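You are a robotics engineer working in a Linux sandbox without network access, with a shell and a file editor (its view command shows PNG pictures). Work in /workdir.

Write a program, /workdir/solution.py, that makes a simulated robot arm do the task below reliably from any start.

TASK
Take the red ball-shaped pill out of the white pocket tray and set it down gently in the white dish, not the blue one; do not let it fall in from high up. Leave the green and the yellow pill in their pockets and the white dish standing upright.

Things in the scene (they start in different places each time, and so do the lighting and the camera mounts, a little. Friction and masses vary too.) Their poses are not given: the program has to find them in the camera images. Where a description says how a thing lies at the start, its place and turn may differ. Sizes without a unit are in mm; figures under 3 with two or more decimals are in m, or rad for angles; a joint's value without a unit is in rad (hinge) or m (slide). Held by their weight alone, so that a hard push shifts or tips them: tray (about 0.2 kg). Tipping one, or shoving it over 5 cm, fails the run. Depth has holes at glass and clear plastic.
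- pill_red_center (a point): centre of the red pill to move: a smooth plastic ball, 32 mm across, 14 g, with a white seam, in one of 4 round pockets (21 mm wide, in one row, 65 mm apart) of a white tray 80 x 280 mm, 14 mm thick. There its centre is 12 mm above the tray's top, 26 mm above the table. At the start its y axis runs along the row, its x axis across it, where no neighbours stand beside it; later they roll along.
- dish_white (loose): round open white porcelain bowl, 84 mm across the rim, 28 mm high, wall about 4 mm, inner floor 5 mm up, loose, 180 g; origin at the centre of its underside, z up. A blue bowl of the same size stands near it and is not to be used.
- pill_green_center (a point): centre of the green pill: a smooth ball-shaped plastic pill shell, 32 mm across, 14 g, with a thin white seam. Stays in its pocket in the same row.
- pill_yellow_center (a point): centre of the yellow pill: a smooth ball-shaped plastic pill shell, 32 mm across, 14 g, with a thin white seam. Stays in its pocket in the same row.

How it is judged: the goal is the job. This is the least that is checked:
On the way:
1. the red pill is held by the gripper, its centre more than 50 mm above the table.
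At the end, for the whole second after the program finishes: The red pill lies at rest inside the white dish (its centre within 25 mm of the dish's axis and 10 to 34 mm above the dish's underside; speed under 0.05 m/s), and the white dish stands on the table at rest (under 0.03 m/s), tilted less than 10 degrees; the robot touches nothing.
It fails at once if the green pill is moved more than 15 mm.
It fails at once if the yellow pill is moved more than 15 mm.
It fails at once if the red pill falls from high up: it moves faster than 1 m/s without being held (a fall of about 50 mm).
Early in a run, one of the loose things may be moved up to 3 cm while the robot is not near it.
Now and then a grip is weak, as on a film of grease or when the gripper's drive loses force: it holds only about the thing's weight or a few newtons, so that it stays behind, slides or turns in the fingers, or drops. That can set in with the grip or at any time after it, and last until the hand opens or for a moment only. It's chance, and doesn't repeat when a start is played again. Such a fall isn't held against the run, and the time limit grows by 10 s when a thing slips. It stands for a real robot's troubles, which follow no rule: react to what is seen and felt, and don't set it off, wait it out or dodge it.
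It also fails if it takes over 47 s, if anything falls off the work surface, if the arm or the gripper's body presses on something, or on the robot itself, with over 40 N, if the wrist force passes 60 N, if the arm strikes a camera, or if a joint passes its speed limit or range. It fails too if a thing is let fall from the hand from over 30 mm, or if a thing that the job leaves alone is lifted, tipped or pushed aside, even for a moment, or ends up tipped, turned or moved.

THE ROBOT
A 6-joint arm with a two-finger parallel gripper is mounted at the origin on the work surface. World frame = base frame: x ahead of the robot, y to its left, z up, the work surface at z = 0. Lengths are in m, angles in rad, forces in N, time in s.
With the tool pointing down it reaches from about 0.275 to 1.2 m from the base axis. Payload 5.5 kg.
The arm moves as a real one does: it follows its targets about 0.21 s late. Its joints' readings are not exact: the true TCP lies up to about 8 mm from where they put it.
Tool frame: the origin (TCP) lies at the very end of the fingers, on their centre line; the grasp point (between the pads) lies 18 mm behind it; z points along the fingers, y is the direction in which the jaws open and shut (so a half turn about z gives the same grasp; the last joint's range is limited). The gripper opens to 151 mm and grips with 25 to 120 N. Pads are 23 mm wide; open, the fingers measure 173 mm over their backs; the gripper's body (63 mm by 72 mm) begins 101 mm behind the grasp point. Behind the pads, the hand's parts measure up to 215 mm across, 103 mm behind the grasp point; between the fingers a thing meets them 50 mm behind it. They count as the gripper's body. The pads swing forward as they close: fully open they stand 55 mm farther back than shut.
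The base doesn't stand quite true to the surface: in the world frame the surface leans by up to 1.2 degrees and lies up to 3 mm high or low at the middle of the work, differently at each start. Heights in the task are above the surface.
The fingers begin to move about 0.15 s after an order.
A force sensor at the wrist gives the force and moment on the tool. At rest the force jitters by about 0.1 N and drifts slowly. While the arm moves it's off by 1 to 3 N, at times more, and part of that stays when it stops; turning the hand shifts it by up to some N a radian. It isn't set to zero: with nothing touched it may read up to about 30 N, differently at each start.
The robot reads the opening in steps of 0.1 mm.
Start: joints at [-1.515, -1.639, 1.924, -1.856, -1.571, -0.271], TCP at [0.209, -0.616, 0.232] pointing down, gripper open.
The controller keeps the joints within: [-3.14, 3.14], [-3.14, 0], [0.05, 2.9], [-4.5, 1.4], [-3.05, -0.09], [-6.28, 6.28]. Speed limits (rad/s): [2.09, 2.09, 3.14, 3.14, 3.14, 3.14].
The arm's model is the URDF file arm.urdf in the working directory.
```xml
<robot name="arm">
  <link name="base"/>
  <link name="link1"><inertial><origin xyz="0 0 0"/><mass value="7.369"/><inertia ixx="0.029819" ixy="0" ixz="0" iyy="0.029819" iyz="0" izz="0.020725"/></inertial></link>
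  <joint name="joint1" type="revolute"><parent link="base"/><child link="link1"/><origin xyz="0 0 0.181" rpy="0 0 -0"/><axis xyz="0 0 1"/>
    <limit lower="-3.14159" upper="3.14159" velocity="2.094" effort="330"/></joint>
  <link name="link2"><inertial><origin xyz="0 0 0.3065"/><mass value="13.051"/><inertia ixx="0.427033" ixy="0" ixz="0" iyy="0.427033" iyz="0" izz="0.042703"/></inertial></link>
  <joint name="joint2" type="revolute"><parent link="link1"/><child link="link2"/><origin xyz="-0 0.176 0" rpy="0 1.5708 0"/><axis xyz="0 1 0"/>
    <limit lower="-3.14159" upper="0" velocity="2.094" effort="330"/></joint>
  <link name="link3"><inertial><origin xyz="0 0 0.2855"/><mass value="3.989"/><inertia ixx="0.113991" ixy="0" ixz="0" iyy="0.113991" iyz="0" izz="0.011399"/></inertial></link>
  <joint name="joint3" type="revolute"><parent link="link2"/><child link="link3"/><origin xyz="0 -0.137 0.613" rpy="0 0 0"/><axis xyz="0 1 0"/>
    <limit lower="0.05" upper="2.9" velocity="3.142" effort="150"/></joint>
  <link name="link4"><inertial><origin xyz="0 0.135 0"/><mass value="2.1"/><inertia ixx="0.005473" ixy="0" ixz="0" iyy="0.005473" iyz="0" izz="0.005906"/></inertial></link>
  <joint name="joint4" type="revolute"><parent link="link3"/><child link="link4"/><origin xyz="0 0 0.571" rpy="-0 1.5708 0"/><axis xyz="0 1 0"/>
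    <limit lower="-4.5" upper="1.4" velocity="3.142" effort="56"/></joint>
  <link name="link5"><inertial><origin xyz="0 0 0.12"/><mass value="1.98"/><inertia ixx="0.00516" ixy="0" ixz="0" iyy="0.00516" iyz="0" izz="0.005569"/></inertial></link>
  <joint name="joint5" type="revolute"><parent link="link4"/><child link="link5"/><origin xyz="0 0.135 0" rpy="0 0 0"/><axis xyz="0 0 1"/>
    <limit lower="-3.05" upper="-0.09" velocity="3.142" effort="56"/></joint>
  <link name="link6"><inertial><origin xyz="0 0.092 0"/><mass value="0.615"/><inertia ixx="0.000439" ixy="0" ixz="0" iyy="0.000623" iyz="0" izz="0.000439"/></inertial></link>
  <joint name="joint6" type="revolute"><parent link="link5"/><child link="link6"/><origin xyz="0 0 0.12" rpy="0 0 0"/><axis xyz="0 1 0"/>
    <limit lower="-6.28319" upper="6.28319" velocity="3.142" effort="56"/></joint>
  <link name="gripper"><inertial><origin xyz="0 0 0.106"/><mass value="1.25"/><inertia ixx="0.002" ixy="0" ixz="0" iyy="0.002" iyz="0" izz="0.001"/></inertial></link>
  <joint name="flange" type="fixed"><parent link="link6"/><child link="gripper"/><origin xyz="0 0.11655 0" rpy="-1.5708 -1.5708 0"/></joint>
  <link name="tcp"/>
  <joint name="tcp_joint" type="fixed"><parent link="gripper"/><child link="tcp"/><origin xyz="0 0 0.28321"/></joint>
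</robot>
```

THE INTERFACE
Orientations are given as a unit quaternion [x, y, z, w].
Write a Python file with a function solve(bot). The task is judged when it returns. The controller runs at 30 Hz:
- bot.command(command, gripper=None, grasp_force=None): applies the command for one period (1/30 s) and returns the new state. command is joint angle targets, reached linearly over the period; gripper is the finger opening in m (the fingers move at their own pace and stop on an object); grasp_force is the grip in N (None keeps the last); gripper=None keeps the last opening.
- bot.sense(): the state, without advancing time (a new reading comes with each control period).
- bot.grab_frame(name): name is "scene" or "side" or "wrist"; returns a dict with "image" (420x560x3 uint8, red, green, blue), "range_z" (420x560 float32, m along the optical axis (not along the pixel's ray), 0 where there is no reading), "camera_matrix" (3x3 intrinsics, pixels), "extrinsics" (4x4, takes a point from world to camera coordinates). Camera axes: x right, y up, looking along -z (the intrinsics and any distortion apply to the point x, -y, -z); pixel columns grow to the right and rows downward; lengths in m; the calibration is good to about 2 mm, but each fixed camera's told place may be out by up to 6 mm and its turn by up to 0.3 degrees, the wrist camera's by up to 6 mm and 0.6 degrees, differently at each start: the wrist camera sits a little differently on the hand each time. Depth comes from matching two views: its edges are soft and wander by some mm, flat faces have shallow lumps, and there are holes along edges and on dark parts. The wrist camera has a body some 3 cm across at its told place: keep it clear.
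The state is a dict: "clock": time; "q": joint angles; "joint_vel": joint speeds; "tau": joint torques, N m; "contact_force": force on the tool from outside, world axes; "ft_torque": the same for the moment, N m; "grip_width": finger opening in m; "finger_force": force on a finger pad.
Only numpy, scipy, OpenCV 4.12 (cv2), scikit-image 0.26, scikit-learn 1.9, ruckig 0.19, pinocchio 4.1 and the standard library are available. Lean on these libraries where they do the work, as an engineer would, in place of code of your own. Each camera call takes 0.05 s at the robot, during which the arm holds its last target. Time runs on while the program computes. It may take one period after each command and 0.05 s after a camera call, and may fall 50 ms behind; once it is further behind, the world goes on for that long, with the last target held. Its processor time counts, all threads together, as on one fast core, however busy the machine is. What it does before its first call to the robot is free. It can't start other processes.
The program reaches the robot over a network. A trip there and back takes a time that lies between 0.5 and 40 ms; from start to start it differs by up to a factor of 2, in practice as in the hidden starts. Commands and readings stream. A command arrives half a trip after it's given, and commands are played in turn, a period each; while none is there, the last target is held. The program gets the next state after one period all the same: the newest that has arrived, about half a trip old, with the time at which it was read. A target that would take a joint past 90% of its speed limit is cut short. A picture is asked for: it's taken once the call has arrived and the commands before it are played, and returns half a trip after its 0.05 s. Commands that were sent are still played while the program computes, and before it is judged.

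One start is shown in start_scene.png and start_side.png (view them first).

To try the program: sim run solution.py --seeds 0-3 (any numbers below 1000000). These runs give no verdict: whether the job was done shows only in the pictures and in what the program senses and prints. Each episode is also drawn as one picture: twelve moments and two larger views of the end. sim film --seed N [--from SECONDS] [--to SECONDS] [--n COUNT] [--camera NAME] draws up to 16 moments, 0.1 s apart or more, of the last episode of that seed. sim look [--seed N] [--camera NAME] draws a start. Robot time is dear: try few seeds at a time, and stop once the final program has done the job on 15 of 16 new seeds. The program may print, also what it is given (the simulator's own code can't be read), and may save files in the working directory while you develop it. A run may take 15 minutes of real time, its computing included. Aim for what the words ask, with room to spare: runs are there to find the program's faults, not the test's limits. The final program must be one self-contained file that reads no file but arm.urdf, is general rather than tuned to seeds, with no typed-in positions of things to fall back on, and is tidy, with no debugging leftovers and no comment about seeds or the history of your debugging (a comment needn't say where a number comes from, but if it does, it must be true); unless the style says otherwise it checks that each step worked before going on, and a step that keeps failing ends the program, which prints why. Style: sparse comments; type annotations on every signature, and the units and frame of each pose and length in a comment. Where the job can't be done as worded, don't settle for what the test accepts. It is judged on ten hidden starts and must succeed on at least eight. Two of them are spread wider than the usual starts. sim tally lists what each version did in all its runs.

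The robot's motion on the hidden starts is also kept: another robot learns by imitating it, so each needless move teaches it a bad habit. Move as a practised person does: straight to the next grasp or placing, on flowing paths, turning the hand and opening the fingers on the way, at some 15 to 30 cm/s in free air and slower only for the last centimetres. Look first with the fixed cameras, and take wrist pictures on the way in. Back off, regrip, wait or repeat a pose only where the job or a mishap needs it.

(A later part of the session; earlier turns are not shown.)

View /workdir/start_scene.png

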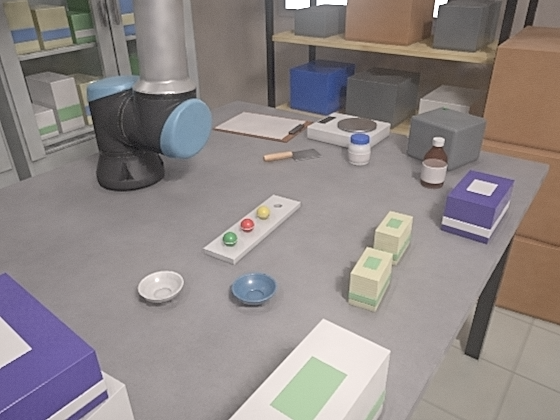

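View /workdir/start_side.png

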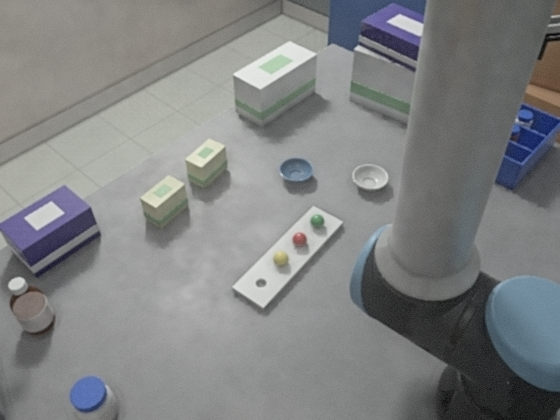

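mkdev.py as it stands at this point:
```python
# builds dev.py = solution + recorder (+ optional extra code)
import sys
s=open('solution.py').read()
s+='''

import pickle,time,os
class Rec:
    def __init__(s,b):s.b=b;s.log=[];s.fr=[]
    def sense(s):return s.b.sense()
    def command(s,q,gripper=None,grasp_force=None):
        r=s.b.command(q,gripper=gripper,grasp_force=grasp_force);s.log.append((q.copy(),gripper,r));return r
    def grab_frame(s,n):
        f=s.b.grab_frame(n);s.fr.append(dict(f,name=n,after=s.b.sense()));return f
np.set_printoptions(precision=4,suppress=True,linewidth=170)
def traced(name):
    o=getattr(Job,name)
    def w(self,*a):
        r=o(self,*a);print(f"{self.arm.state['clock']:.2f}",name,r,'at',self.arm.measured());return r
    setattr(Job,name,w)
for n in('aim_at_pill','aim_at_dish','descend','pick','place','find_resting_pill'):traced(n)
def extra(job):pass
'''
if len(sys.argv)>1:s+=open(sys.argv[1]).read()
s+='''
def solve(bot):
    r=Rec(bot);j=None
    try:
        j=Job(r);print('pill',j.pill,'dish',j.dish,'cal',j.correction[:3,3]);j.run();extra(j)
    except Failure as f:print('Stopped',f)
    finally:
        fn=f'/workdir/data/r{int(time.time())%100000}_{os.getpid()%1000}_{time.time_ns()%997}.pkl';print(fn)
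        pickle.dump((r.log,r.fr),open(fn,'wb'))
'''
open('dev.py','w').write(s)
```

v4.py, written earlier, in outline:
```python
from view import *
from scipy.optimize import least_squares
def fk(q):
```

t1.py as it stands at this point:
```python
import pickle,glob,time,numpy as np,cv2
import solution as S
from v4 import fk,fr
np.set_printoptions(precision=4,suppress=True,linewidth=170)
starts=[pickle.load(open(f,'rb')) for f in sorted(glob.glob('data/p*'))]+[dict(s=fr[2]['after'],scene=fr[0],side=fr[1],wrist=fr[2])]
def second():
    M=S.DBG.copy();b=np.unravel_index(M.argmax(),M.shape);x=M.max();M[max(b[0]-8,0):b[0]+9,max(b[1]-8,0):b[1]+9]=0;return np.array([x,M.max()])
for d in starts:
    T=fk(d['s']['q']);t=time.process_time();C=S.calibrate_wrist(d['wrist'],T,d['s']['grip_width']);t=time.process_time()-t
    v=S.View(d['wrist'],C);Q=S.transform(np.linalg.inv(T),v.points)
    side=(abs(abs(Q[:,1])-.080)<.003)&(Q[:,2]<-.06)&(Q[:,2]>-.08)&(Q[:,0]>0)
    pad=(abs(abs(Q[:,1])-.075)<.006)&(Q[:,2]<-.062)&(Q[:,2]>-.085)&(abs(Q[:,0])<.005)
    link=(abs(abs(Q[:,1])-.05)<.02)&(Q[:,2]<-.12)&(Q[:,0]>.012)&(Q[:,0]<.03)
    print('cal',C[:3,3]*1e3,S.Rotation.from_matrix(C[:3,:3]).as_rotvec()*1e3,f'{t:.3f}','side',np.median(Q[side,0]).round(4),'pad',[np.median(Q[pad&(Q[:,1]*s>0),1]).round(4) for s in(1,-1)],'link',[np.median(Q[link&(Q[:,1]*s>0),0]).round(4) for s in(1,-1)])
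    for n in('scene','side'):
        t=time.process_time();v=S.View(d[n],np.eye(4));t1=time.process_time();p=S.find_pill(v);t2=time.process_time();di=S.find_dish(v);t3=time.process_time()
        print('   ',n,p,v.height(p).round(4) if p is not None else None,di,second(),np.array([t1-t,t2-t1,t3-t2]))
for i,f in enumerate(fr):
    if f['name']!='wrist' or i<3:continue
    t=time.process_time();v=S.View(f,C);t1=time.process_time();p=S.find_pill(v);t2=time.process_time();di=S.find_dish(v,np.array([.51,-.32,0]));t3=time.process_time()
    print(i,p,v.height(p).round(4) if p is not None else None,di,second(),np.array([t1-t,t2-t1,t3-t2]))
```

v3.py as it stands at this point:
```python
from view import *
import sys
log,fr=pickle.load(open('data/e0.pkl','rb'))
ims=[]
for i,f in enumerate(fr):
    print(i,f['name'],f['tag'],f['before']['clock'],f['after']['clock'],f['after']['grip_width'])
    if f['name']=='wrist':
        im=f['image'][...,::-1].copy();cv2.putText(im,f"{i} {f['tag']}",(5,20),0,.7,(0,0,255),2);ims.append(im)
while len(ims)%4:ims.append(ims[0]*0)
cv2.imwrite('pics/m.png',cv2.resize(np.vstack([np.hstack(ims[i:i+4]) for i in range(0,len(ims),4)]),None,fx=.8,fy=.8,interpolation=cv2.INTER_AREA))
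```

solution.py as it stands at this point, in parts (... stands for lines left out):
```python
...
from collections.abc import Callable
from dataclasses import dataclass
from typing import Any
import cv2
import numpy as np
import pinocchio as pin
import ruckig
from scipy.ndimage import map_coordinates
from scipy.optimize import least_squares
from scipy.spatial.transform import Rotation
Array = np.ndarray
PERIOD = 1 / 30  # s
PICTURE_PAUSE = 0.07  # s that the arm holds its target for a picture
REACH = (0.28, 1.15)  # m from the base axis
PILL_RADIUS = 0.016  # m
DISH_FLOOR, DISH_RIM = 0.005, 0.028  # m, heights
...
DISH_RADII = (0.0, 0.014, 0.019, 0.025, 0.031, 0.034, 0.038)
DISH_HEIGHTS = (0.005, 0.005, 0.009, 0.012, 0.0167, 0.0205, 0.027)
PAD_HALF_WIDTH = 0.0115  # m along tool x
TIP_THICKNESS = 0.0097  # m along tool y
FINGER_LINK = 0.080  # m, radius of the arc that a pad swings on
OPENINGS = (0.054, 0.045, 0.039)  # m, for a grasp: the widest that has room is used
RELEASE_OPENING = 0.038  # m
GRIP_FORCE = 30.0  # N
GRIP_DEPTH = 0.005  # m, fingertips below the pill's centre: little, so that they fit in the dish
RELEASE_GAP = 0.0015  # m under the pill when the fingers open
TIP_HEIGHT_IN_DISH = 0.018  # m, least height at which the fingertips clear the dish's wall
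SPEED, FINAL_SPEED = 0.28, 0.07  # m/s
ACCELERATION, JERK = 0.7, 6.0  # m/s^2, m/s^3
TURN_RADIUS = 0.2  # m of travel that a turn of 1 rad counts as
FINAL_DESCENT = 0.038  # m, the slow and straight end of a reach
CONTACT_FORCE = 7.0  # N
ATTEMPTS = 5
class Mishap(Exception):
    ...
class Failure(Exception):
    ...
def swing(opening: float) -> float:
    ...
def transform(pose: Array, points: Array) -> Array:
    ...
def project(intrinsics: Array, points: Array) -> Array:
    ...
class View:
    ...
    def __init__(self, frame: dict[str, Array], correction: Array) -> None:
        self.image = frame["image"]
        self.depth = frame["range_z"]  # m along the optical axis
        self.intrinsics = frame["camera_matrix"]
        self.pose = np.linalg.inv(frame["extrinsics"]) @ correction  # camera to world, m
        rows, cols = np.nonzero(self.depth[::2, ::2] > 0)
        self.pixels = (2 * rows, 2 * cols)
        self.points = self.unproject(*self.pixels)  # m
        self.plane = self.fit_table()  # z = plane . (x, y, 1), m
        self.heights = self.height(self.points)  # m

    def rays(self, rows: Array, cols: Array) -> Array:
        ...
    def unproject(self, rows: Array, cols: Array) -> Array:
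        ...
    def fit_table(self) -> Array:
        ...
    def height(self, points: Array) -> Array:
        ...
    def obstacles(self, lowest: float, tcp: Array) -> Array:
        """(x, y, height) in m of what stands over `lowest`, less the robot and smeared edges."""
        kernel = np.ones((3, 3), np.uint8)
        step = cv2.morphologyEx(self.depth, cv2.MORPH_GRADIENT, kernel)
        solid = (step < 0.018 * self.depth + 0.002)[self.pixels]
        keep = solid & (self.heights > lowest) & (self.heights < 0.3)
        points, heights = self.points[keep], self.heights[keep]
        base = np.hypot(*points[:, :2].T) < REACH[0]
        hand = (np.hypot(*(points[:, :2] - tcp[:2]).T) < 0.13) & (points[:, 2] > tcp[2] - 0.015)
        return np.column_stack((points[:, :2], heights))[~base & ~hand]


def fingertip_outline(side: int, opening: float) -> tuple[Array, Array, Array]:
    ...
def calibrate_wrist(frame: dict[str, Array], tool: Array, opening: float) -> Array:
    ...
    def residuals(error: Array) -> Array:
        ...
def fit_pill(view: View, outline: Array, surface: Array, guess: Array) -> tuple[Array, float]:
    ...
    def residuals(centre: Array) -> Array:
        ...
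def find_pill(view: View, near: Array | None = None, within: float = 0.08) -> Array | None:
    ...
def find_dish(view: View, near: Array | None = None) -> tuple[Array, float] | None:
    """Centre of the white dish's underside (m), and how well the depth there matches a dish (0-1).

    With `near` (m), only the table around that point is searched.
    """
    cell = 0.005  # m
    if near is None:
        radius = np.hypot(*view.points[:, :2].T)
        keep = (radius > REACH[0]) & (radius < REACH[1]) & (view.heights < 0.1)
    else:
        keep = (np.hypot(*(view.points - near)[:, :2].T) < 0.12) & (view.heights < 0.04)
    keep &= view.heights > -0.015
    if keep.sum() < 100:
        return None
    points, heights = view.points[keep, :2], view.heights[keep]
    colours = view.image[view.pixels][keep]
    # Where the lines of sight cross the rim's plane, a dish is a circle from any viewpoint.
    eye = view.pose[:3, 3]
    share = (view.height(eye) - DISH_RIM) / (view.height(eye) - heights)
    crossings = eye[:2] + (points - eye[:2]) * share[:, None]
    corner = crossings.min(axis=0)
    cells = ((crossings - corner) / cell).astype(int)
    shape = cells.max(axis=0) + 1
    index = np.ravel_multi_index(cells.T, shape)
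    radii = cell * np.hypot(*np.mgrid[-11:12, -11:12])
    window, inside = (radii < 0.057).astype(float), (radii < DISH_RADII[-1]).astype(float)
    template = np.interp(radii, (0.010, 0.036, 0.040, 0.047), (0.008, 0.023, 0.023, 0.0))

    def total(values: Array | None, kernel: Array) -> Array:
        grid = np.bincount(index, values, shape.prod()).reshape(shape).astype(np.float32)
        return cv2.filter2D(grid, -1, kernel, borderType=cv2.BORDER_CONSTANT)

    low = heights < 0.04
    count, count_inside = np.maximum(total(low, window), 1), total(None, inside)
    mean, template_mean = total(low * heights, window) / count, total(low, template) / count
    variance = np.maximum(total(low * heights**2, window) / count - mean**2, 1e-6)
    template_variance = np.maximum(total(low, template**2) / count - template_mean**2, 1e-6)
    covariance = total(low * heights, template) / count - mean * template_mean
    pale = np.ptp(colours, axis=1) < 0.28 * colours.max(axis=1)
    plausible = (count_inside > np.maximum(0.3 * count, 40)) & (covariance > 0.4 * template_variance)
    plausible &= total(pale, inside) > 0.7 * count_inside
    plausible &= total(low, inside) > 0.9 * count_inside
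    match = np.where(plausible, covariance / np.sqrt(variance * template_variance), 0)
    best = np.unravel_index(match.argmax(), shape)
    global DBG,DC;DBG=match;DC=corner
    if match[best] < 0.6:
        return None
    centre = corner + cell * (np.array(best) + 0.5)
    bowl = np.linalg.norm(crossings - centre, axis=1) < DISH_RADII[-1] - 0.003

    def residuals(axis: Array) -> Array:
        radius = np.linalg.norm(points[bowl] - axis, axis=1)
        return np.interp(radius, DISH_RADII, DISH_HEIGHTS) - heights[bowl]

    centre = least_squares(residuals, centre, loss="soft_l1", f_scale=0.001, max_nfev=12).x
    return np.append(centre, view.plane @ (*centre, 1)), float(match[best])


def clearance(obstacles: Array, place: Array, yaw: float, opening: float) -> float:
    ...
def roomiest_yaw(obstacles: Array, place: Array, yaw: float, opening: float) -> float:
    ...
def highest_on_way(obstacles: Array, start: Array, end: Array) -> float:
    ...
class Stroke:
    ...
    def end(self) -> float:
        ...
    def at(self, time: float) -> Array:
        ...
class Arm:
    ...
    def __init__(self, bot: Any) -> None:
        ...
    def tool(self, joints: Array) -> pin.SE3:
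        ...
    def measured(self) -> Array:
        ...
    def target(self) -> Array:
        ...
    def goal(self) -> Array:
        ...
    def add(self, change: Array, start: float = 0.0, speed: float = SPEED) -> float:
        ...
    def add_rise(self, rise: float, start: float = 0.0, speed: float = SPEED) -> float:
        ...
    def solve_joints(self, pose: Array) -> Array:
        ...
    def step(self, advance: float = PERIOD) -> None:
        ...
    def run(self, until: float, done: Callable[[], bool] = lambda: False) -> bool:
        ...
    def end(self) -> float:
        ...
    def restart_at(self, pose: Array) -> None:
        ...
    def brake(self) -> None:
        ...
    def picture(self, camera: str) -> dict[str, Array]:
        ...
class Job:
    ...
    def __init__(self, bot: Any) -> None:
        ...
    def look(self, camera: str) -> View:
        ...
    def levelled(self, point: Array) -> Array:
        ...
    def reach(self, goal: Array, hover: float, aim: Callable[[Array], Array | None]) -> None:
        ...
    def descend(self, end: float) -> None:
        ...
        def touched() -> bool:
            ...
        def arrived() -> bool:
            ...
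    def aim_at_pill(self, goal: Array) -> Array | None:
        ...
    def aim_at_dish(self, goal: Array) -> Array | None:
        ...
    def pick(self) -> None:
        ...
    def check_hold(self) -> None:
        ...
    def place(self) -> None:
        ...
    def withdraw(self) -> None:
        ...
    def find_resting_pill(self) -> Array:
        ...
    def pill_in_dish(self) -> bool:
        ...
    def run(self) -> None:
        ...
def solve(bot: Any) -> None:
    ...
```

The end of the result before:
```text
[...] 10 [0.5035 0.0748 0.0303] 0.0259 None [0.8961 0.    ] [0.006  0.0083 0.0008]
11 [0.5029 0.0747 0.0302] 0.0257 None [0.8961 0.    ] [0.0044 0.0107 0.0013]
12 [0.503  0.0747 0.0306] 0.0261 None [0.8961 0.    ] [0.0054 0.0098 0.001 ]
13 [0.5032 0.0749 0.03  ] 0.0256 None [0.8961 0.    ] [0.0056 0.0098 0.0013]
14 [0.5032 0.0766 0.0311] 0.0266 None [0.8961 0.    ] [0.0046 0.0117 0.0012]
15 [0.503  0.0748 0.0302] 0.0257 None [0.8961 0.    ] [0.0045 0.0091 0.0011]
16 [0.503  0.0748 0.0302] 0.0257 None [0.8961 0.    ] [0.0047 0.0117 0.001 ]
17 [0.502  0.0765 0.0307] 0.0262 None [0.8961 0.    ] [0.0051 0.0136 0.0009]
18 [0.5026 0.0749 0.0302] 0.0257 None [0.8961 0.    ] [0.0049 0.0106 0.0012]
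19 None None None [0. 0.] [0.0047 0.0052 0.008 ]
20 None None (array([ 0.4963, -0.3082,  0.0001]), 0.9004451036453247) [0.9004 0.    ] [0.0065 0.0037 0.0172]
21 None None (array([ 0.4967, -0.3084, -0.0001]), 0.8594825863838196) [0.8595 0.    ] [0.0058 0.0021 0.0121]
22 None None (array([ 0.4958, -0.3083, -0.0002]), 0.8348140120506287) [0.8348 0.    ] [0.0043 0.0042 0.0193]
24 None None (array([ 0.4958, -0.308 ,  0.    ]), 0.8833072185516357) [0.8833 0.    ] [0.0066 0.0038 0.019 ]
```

```bash
cd /workdir; python - <<'E'
s=open('solution.py').read()
s=s.replace('''        rows, cols = np.nonzero(self.depth[::2, ::2] > 0)
''','''        step = cv2.morphologyEx(self.depth, cv2.MORPH_GRADIENT, np.ones((3, 3), np.uint8))
        solid = (self.depth > 0) & (step < 0.018 * self.depth + 0.004)  # no smeared edges
        rows, cols = np.nonzero(solid[::2, ::2])
''')
s=s.replace('''        kernel = np.ones((3, 3), np.uint8)
        step = cv2.morphologyEx(self.depth, cv2.MORPH_GRADIENT, kernel)
        solid = (step < 0.018 * self.depth + 0.002)[self.pixels]
        keep = solid & (self.heights > lowest)''','''        keep = (self.heights > lowest)''').replace("less the robot and smeared edges","the robot left out")
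s=s.replace('''    pale = np.ptp(colours, axis=1) < 0.28 * colours.max(axis=1)
''','''    blueness = np.log((colours[:, 2] + 5.0) / (colours[:, 0] + 5.0))
    blueness -= np.median(blueness)
    global BL;BL=total(blueness,inside)/np.maximum(count_inside,1)
''').replace("    plausible &= total(pale, inside) > 0.7 * count_inside\n","    #plausible &= total(blueness, inside) < 0.15 * count_inside\n")
open('solution.py','w').write(s)
t=open('t1.py').read()
t=t.replace("x=M.max();M[max(b[0]-8,0):b[0]+9,max(b[1]-8,0):b[1]+9]=0;return np.array([x,M.max()])","""o=[]
    for k in range(3):
        b=np.unravel_index(M.argmax(),M.shape);o.append((round(float(M.max()),2),round(float(S.BL[b]),2)));M[max(b[0]-8,0):b[0]+9,max(b[1]-8,0):b[1]+9]=0
    return o""").replace(",np.array([t1-t,t2-t1,t3-t2])","")
open('t1.py','w').write(t)
E
OMP_NUM_THREADS=1 OPENBLAS_NUM_THREADS=1 python t1.py | grep -v ^cal | cut -c1-170
```

```text
    scene [0.609  0.0951 0.0241] 0.0231 (array([ 0.6233, -0.1293, -0.0032]), 0.9102780818939209) [(0.91, -0.01), (0.88, 0.39), (0.51, -0.08)]
    side [0.6192 0.0935 0.0258] 0.0242 (array([ 0.6391, -0.1303, -0.002 ]), 0.788027286529541) [(0.79, -0.01), (0.76, 0.36), (0.42, -0.08)]
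    scene [0.5824 0.1507 0.0198] 0.0202 (array([ 0.5533, -0.2223, -0.0024]), 0.866762638092041) [(0.87, -0.08), (0.84, 0.37), (0.5, -0.09)]
    side [0.5837 0.1515 0.0257] 0.0259 (array([ 0.6718, -0.2692,  0.002 ]), 0.8008759021759033) [(0.8, 0.31), (0.65, -0.08), (0.44, -0.12)]
    scene [0.6333 0.0922 0.022 ] 0.0255 (array([ 0.5345, -0.2481, -0.0026]), 0.8543481826782227) [(0.85, -0.02), (0.82, 0.39), (0.5, -0.17)]
    side [0.6371 0.0852 0.0186] 0.0268 (array([ 0.5272, -0.2575, -0.0051]), 0.7517407536506653) [(0.75, -0.03), (0.73, 0.38), (0.5, 0.02)]
    scene [0.4904 0.0819 0.0301] 0.0222 (array([ 0.486 , -0.2825,  0.0026]), 0.8650397062301636) [(0.87, -0.06), (0.82, 0.28), (0.53, -0.11)]
    side [0.4899 0.0765 0.0197] 0.0229 (array([ 0.5862, -0.2409, -0.0079]), 0.8211482167243958) [(0.82, 0.35), (0.72, -0.27), (0.64, -0.06)]
    scene [0.4904 0.0819 0.0301] 0.0222 (array([ 0.486 , -0.2825,  0.0026]), 0.8650397062301636) [(0.87, -0.06), (0.82, 0.28), (0.53, -0.11)]
    side [0.4899 0.0765 0.0197] 0.0229 (array([ 0.5862, -0.2409, -0.0079]), 0.8211482167243958) [(0.82, 0.35), (0.72, -0.27), (0.64, -0.06)]
3 None None (array([ 0.4934, -0.2916,  0.0017]), 0.9054180383682251) [(0.91, -0.07), (0.81, 0.41), (0.0, -0.0)]
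4 None None (array([ 0.4942, -0.2907,  0.0019]), 0.910467267036438) [(0.91, -0.07), (0.85, 0.41), (0.0, -0.0)]
5 [0.5043 0.0739 0.031 ] 0.0259 None [(0.91, -0.07), (0.85, 0.41), (0.0, -0.0)]
6 [0.5035 0.0746 0.0305] 0.0258 None [(0.91, -0.07), (0.85, 0.41), (0.0, -0.0)]
7 [0.5037 0.0751 0.0302] 0.0256 None [(0.91, -0.07), (0.85, 0.41), (0.0, -0.0)]
10 [0.5035 0.0748 0.0303] 0.0259 None [(0.91, -0.07), (0.85, 0.41), (0.0, -0.0)]
11 [0.5029 0.0747 0.0302] 0.0257 None [(0.91, -0.07), (0.85, 0.41), (0.0, -0.0)]
12 [0.503  0.0747 0.0306] 0.0261 None [(0.91, -0.07), (0.85, 0.41), (0.0, -0.0)]
13 [0.5032 0.0749 0.03  ] 0.0256 None [(0.91, -0.07), (0.85, 0.41), (0.0, -0.0)]
14 [0.5032 0.0766 0.0311] 0.0265 None [(0.91, -0.07), (0.85, 0.41), (0.0, -0.0)]
15 [0.503  0.0748 0.0302] 0.0258 None [(0.91, -0.07), (0.85, 0.41), (0.0, -0.0)]
16 [0.503  0.0748 0.0302] 0.0257 None [(0.91, -0.07), (0.85, 0.41), (0.0, -0.0)]
17 [0.502  0.0765 0.0307] 0.0262 None [(0.91, -0.07), (0.85, 0.41), (0.0, -0.0)]
18 [0.5026 0.0749 0.0302] 0.0257 None [(0.91, -0.07), (0.85, 0.41), (0.0, -0.0)]
19 None None (array([ 0.5981, -0.2394,  0.0023]), 0.8252232670783997) [(0.83, 0.39), (0.0, -0.01), (0.0, -0.01)]
20 None None (array([ 0.4963, -0.3082,  0.0001]), 0.9197022914886475) [(0.92, -0.07), (0.87, 0.43), (0.0, 0.0)]
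21 None None (array([ 0.4967, -0.3083, -0.0001]), 0.8970276713371277) [(0.9, -0.07), (0.0, 0.0), (0.0, 0.0)]
22 None None (array([ 0.4958, -0.3082, -0.0002]), 0.8812833428382874) [(0.88, -0.07), (0.87, 0.39), (0.0, 0.0)]
24 None None (array([ 0.4958, -0.308 ,  0.    ]), 0.9013615846633911) [(0.9, -0.07), (0.88, 0.43), (0.0, 0.0)]
```

```bash
cd /workdir; python - <<'E'
s=open('solution.py').read()
s=s.replace("    global BL;BL=total(blueness,inside)/np.maximum(count_inside,1)\n","").replace("    global DBG,DC;DBG=match;DC=corner\n","")
s=s.replace("    #plausible &= total(blueness, inside) < 0.15 * count_inside\n","    tint = total(blueness, inside) / np.maximum(count_inside, 1)\n    plausible &= (tint > -0.2) & (tint < 0.13)\n")
open('solution.py','w').write(s)
E
python mkdev.py touch.py; sim run dev.py --seeds 0-1
```

```text
seed 0: ran (15.81 s, 0.13 s of it while the program computed)
  peaks (forces smoothed over 0.04 s; joint_speed as a share of its limit): {'wrist_N': 13.81, 'joint_speed': 0.32}
  printed:
    pill [0.4907 0.0749 0.0194] dish [ 0.486  -0.2805  0.0025] cal [-0.0006  0.0036 -0.003 ]
    3.40 aim_at_pill [ 0.5034  0.0749  0.0236 -1.9421] at [ 0.478   0.0407  0.1269 -1.9079]
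    3.77 aim_at_pill [ 0.5035  0.0745  0.0235 -1.9421] at [ 0.4922  0.073   0.0778 -1.94  ]
    4.88 descend None at [ 0.5034  0.0745  0.0242 -1.9421]
    5.21 pick None at [ 0.5034  0.0745  0.0235 -1.9421]
    7.21 aim_at_dish [ 0.4965 -0.3084  0.0167 -1.9421] at [ 0.489  -0.2405  0.0835 -1.9423]
    7.68 aim_at_dish [ 0.4961 -0.3086  0.0164 -1.9421] at [ 0.489  -0.2874  0.0587 -1.9421]
    8.78 descend None at [ 0.496  -0.3086  0.0171 -1.9421]
    9.02 place None at [ 0.496  -0.3086  0.0164 -1.9421]
    10.02 find_resting_pill [ 0.4976 -0.308   0.0209] at [ 0.4962 -0.3088  0.0836 -1.9421]
    Done: the red pill rests in the white dish, 2 mm off its axis.
    TOUCH: predicted tip height mm 2.7304230661892026 4.295110497580434
    /workdir/data/r14275_875_779.pkl
seed 1: ran (16.22 s, 0.13 s of it while the program computed)
  peaks (forces smoothed over 0.04 s; joint_speed as a share of its limit): {'wrist_N': 13.05, 'joint_speed': 0.27}
  printed:
    pill [0.6372 0.0841 0.0183] dish [ 0.5284 -0.2557 -0.0051] cal [ 0.0049  0.0025 -0.0018]
    3.67 aim_at_pill [ 0.6384  0.0874  0.0185 -1.244 ] at [ 0.6184  0.0514  0.126  -1.2438]
    3.92 aim_at_pill [ 0.6386  0.0874  0.0182 -1.244 ] at [ 0.6344  0.0782  0.0974 -1.2437]
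    5.03 descend None at [ 0.6385  0.0874  0.019  -1.244 ]
    5.40 pick None at [ 0.6386  0.0874  0.0183 -1.244 ]
    7.40 aim_at_dish [ 0.5585 -0.2637  0.0175 -1.244 ] at [ 0.5426 -0.2148  0.0763 -1.2442]
    7.88 aim_at_dish [ 0.5585 -0.2642  0.0173 -1.244 ] at [ 0.5362 -0.2566  0.0535 -1.2441]
    8.99 descend None at [ 0.5584 -0.2641  0.0181 -1.244 ]
    9.22 place None at [ 0.5585 -0.2642  0.0174 -1.244 ]
    10.23 find_resting_pill [ 0.5584 -0.2635  0.0219] at [ 0.5586 -0.2643  0.0846 -1.244 ]
    Done: the red pill rests in the white dish, 0 mm off its axis.
    TOUCH: predicted tip height mm 2.1274055699787158 5.922433862098941
    /workdir/data/r14276_876_58.pkl
seed 0 drawn, picture: /workdir/pics/film_7_0.png
seed 1 drawn, picture: /workdir/pics/film_7_1.png
2 run
```

View /workdir/pics/film_7_0.png

```bash
cd /workdir; cat > an.py <<'E'
import sys,pickle,numpy as np,cv2
from v4 import fk
np.set_printoptions(precision=4,suppress=True,linewidth=170)
rows=[];plots=[]
for fn in sys.argv[1:]:
    log,fr=pickle.load(open(fn,'rb'))
    t=np.array([l[2]['clock'] for l in log]);p=np.array([fk(l[2]['q'])[:3,3] for l in log]);F=np.array([l[2]['contact_force'] for l in log])
    w=np.array([l[2]['grip_width'] for l in log]);ff=np.array([l[2]['finger_force'] for l in log])
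    v=np.r_[0,np.linalg.norm(np.diff(p,axis=0),axis=1)/np.maximum(np.diff(t),1e-3)]
    im=np.full((330,1680,3),255,np.uint8);sx=1680/t[-1]
    for s in range(int(t[-1])+1):cv2.line(im,(int(s*sx),0),(int(s*sx),330),(220,220,220));cv2.putText(im,str(s),(int(s*sx),12),0,.4,(0,0,0))
    for y,c in((v*1000,(255,0,0)),(p[:,2]*1000,(0,150,0)),(150+10*(F[:,2]-F[0,2]),(0,0,255)),(w*1000,(0,0,0)),(ff*3,(200,0,200))):
        cv2.polylines(im,[np.c_[t*sx,320-y].astype(np.int32)],False,c,1,cv2.LINE_AA)
    W=[cv2.resize(f['image'][90:330,130:410,::-1],(280,240)) for f in fr if f['name']=='wrist'][1:7]
    while len(W)<6:W.append(W[0]*0)
    rows+=[im,np.hstack(W)]
cv2.imwrite('pics/m.png',np.vstack(rows))
E
python an.py data/r14275* data/r14276*
python - <<'E'
import pickle,glob,numpy as np
from v4 import fk
for fn in sorted(glob.glob('data/r*')):
    log,fr=pickle.load(open(fn,'rb'))
    for q,g,s in log:
        if 4.8<s['clock']<5.7 or 13.3<s['clock']<14.5:print(round(s['clock'],2),g,round(fk(q)[2,3]*1e3,2),round(fk(s['q'])[2,3]*1e3,2),round(s['grip_width']*1e3,1),round(s['finger_force'],1),s['contact_force'].round(1))
E
```

View /workdir/pics/m.png

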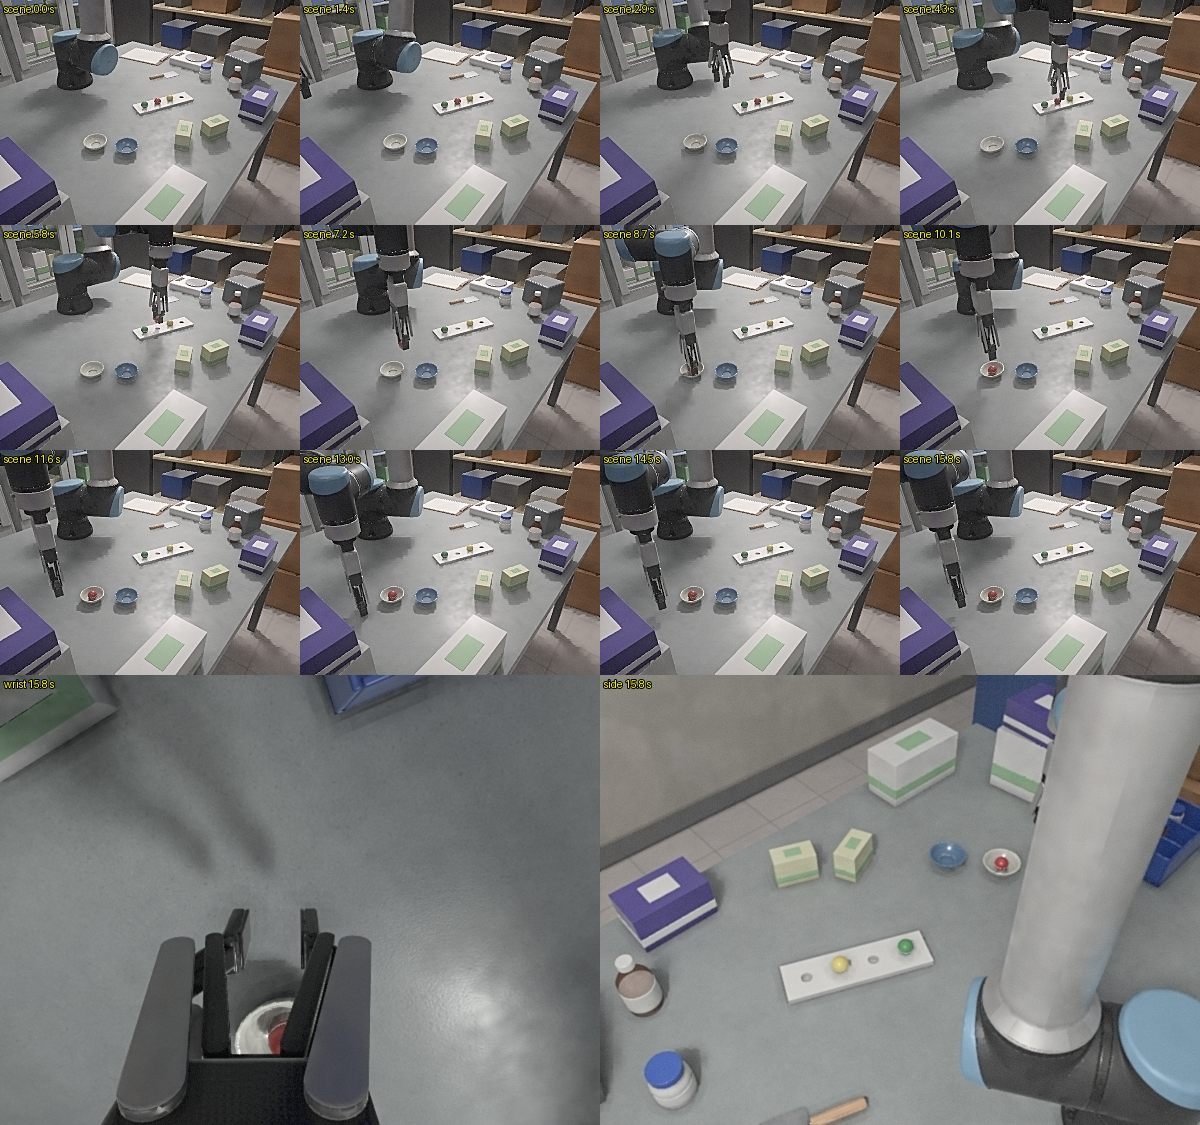

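```text
4.81 0.054 23.48 24.9 54.0 0.0 [ 3.3  4.  -8.3]
4.84 0.054 23.48 24.53 54.0 0.0 [ 3.4  4.4 -8.1]
4.88 0.054 23.48 24.25 54.0 0.0 [ 3.4  4.1 -8.2]
4.91 0.0 23.48 24.05 54.0 0.0 [ 3.7  4.3 -8.2]
4.94 0.0 23.48 23.89 54.0 0.0 [ 3.6  4.3 -8. ]
4.97 0.0 23.48 23.78 54.0 0.0 [ 3.4  4.2 -8.3]
5.01 0.0 23.48 23.71 54.0 0.0 [ 3.5  4.2 -8.1]
5.04 0.0 23.48 23.64 54.0 0.0 [ 3.2  4.1 -8.1]
5.08 0.0 23.48 23.6 50.2 0.0 [ 3.5  4.2 -8.3]
5.11 0.0 23.48 23.57 45.0 0.0 [ 3.3  4.2 -8. ]
5.14 0.0 23.48 23.55 39.7 0.0 [ 3.3  4.3 -8.4]
5.17 0.0 23.48 23.53 34.4 0.0 [ 3.3  4.2 -8.1]
5.21 0.0 23.48 23.51 29.5 26.6 [ 2.1  4.7 -4.8]
5.24 0.0 23.52 23.53 29.1 30.5 [ 2.7  4.5 -7. ]
5.28 0.0 23.78 23.52 29.1 30.5 [ 2.7  4.5 -7. ]
5.31 0.0 24.48 23.51 29.1 30.5 [ 2.7  4.5 -7.1]
5.34 0.0 25.85 23.52 29.1 30.5 [ 2.9  4.4 -7.1]
5.38 0.0 27.99 23.59 29.1 30.4 [ 3.   4.7 -7.8]
5.41 0.0 30.9 23.74 29.1 30.4 [ 3.1  4.6 -8.7]
5.44 0.0 34.6 24.14 29.1 30.4 [ 3.2  4.3 -8.5]
5.47 0.0 39.06 24.87 29.1 30.4 [ 3.3  4.3 -8.7]
5.51 0.0 44.15 26.01 29.1 30.4 [ 3.2  3.9 -8.8]
5.54 0.0 49.66 27.65 29.1 30.4 [ 3.4  4.3 -8.8]
5.58 0.0 55.35 29.85 29.1 30.4 [ 3.1  4.4 -8.9]
5.61 0.0 61.01 32.64 29.1 30.4 [ 3.5  4.7 -9. ]
5.64 0.0 66.41 36.0 29.1 30.4 [ 2.7  4.3 -9.1]
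5.67 0.0 71.33 39.87 29.1 30.4 [ 4.   4.4 -8.4]
13.32 0.032 1.08 1.94 32.0 0.0 [ 3.5  4.2 -8. ]
13.36 0.032 0.94 1.81 32.0 0.0 [ 3.5  4.4 -8. ]
13.39 0.032 0.81 1.68 32.0 0.0 [ 3.6  4.3 -7.8]
13.43 0.032 0.68 1.56 32.0 0.0 [ 3.5  4.4 -7.8]
13.46 0.032 0.54 1.42 32.0 0.0 [ 3.3  4.4 -7.8]
13.49 0.032 0.41 1.29 32.0 0.0 [ 3.1  4.4 -7.9]
13.53 0.032 0.28 1.16 32.0 0.0 [ 3.4  4.4 -7.8]
13.56 0.032 0.14 1.03 32.0 0.0 [ 3.3  4.3 -7.8]
13.59 0.032 0.01 0.89 32.0 0.0 [ 3.4  4.4 -8.1]
13.62 0.032 -0.12 0.76 32.0 0.0 [ 3.2  4.3 -8. ]
13.66 0.032 -0.26 0.63 32.0 0.0 [ 3.5  4.2 -7.9]
13.69 0.032 -0.39 0.49 32.0 0.0 [ 3.5  4.5 -7.8]
13.72 0.032 -0.52 0.36 32.0 0.0 [ 3.1  4.2 -7.9]
13.76 0.032 -0.66 0.23 32.0 0.0 [ 3.4  4.3 -7.9]
13.79 0.032 -0.79 0.1 32.0 0.0 [ 3.2  4.1 -7.9]
13.82 0.032 -0.92 -0.04 32.0 0.0 [ 3.3  4.3 -7.9]
13.86 0.032 -1.06 -0.15 32.0 2.1 [ 2.6  5.5 -3.8]
13.89 0.032 -0.11 -0.2 32.0 4.7 [1.1 8.  1.6]
13.93 0.032 0.15 -0.22 32.0 6.9 [-0.1  9.6  6.1]
13.96 0.032 0.85 -0.22 32.0 6.8 [-0.7  9.9  6.1]
13.99 0.032 2.22 -0.18 32.0 4.7 [0.5 8.3 1.7]
14.03 0.032 4.36 -0.12 32.0 1.6 [ 2.2  5.7 -4.8]
14.06 0.032 7.27 0.01 32.0 0.0 [ 3.4  4.6 -8.3]
14.09 0.032 10.87 0.4 32.0 0.0 [ 3.1  4.4 -8.2]
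14.12 0.032 14.95 1.12 32.0 0.0 [ 3.4  4.5 -8.6]
14.16 0.032 19.27 2.27 32.0 0.0 [ 3.4  4.8 -8.7]
14.19 0.032 23.63 3.9 32.0 0.0 [ 3.3  4.3 -8.9]
14.22 0.032 27.79 6.03 32.0 0.0 [ 3.7  4.7 -9. ]
14.26 0.032 31.54 8.62 32.0 0.0 [ 3.5  4.  -9.3]
14.29 0.032 34.65 11.62 32.0 0.0 [ 3.6  4.7 -8.3]
14.32 0.032 37.0 14.91 32.0 0.0 [ 3.5  4.7 -8.5]
14.36 0.032 38.56 18.35 32.0 0.0 [ 3.4  4.1 -8.2]
14.39 0.032 39.42 21.8 32.0 0.0 [ 3.6  4.  -7.7]
14.43 0.032 39.78 25.09 32.0 0.0 [ 3.2  4.3 -8. ]
14.46 0.032 39.85 28.09 32.0 0.0 [ 3.5  4.1 -7.6]
14.49 0.032 39.85 30.7 32.0 0.0 [ 3.5  4.6 -7.1]
4.83 0.054 18.21 23.18 54.0 0.0 [ 0.8 -4.4 -2.4]
4.87 0.054 18.21 21.95 54.0 0.0 [ 1.  -4.4 -2.4]
4.9 0.054 18.21 21.0 54.0 0.0 [ 0.7 -4.5 -2.2]
4.93 0.054 18.21 20.27 54.0 0.0 [ 0.6 -4.6 -2.2]
4.97 0.054 18.21 19.73 54.0 0.0 [ 0.6 -4.9 -2.2]
5.0 0.054 18.21 19.33 54.0 0.0 [ 0.6 -4.8 -2. ]
5.03 0.054 18.21 19.03 54.0 0.0 [ 0.7 -4.6 -2. ]
5.07 0.0 18.21 18.81 54.0 0.0 [ 0.7 -4.7 -2. ]
5.1 0.0 18.21 18.65 54.0 0.0 [ 0.8 -4.3 -2.3]
5.13 0.0 18.21 18.53 54.0 0.0 [ 1.  -4.4 -1.8]
5.17 0.0 18.21 18.44 54.0 0.0 [ 0.7 -4.5 -2. ]
5.2 0.0 18.21 18.38 54.0 0.0 [ 0.7 -4.4 -2. ]
5.23 0.0 18.21 18.34 51.4 0.0 [ 0.8 -4.3 -2. ]
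5.27 0.0 18.21 18.31 46.3 0.0 [ 0.8 -4.3 -2.1]
5.3 0.0 18.21 18.28 41.0 0.0 [ 0.8 -4.6 -2. ]
5.33 0.0 18.21 18.26 35.7 0.0 [ 0.7 -4.3 -2.1]
5.37 0.0 18.21 18.24 30.5 11.7 [ 0.1 -4.8 -0.4]
5.4 0.0 18.21 18.29 29.1 30.3 [-0.  -4.8  0.2]
5.43 0.0 18.25 18.3 29.1 30.2 [ 0.1 -4.8  0.1]
5.47 0.0 18.51 18.3 29.1 30.2 [-0.2 -4.6  0.1]
5.5 0.0 19.21 18.3 29.1 30.2 [-0.1 -4.8  0.1]
5.53 0.0 20.58 18.31 29.1 30.2 [ 0.1 -4.7  0.1]
5.57 0.0 22.72 18.35 29.1 30.2 [ 0.4 -4.6 -0.5]
5.6 0.0 25.63 18.48 29.1 30.1 [ 0.5 -4.5 -1.9]
5.63 0.0 29.33 18.78 29.1 30.1 [ 1.  -4.2 -2.6]
5.67 0.0 33.78 19.38 29.1 30.1 [ 0.7 -4.7 -2.9]
13.32 0.032 2.83 3.54 32.0 0.0 [ 0.9 -4.4 -2. ]
13.36 0.032 2.69 3.46 32.0 0.0 [ 0.9 -4.5 -1.8]
13.39 0.032 2.56 3.37 32.0 0.0 [ 0.8 -4.4 -2. ]
13.43 0.032 2.43 3.26 32.0 0.0 [ 0.9 -4.6 -2.1]
13.46 0.032 2.29 3.15 32.0 0.0 [ 0.9 -4.6 -1.8]
13.49 0.032 2.16 3.03 32.0 0.0 [ 0.7 -4.5 -1.9]
13.53 0.032 2.03 2.91 32.0 0.0 [ 0.9 -4.5 -2.2]
13.56 0.032 1.89 2.79 32.0 0.0 [ 0.8 -4.5 -1.8]
13.59 0.032 1.76 2.66 32.0 0.0 [ 0.9 -4.7 -1.8]
13.62 0.032 1.63 2.53 32.0 0.0 [ 1.1 -4.5 -1.9]
13.66 0.032 1.49 2.4 32.0 0.0 [ 0.9 -4.5 -1.9]
13.69 0.032 1.36 2.27 32.0 0.0 [ 0.9 -4.5 -2. ]
13.72 0.032 1.23 2.14 32.0 0.0 [ 0.8 -4.5 -2.1]
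13.76 0.032 1.09 2.01 32.0 0.0 [ 0.8 -4.5 -1.8]
13.79 0.032 0.96 1.88 32.0 0.0 [ 1.  -4.5 -2.1]
13.82 0.032 0.83 1.74 32.0 0.0 [ 0.9 -4.5 -2.3]
13.86 0.032 0.69 1.61 32.0 0.0 [ 0.9 -4.3 -2.3]
13.89 0.032 0.56 1.48 32.0 0.0 [ 1.  -4.6 -2.2]
13.93 0.032 0.43 1.34 32.0 0.0 [ 0.8 -4.3 -2.1]
13.96 0.032 0.29 1.21 32.0 0.0 [ 0.7 -4.3 -2. ]
13.99 0.032 0.16 1.08 32.0 0.0 [ 1.  -4.5 -2. ]
14.03 0.032 0.03 0.94 32.0 0.0 [ 0.9 -4.7 -2.2]
14.06 0.032 -0.11 0.81 32.0 0.0 [ 0.9 -4.5 -2.2]
14.09 0.032 -0.24 0.68 32.0 0.0 [ 0.8 -4.5 -1.8]
14.12 0.032 -0.37 0.54 32.0 0.0 [ 1.  -4.4 -2. ]
14.16 0.032 -0.51 0.41 32.0 0.0 [ 0.9 -4.3 -1.7]
14.19 0.032 -0.64 0.28 32.0 0.0 [ 0.9 -4.6 -1.6]
14.22 0.032 -0.77 0.14 32.0 0.3 [ 0.7 -4.4 -1.3]
14.26 0.032 -0.91 0.06 32.0 2.8 [-1.  -2.8  3.8]
14.29 0.032 0.1 0.03 32.0 4.5 [-2.2 -1.2  7.3]
14.32 0.032 0.36 0.0 32.0 6.1 [-3.5 -0.3 10.3]
14.36 0.032 1.06 -0.0 32.0 6.5 [-4.2  0.  11.1]
14.39 0.032 2.43 0.04 32.0 4.8 [-2.9 -1.   7.6]
14.43 0.032 4.57 0.09 32.0 2.4 [-1.1 -2.7  2.7]
14.46 0.032 7.48 0.19 32.0 0.0 [ 0.6 -4.3 -2.5]
14.49 0.032 11.08 0.47 32.0 0.0 [ 0.8 -4.2 -2.6]
```

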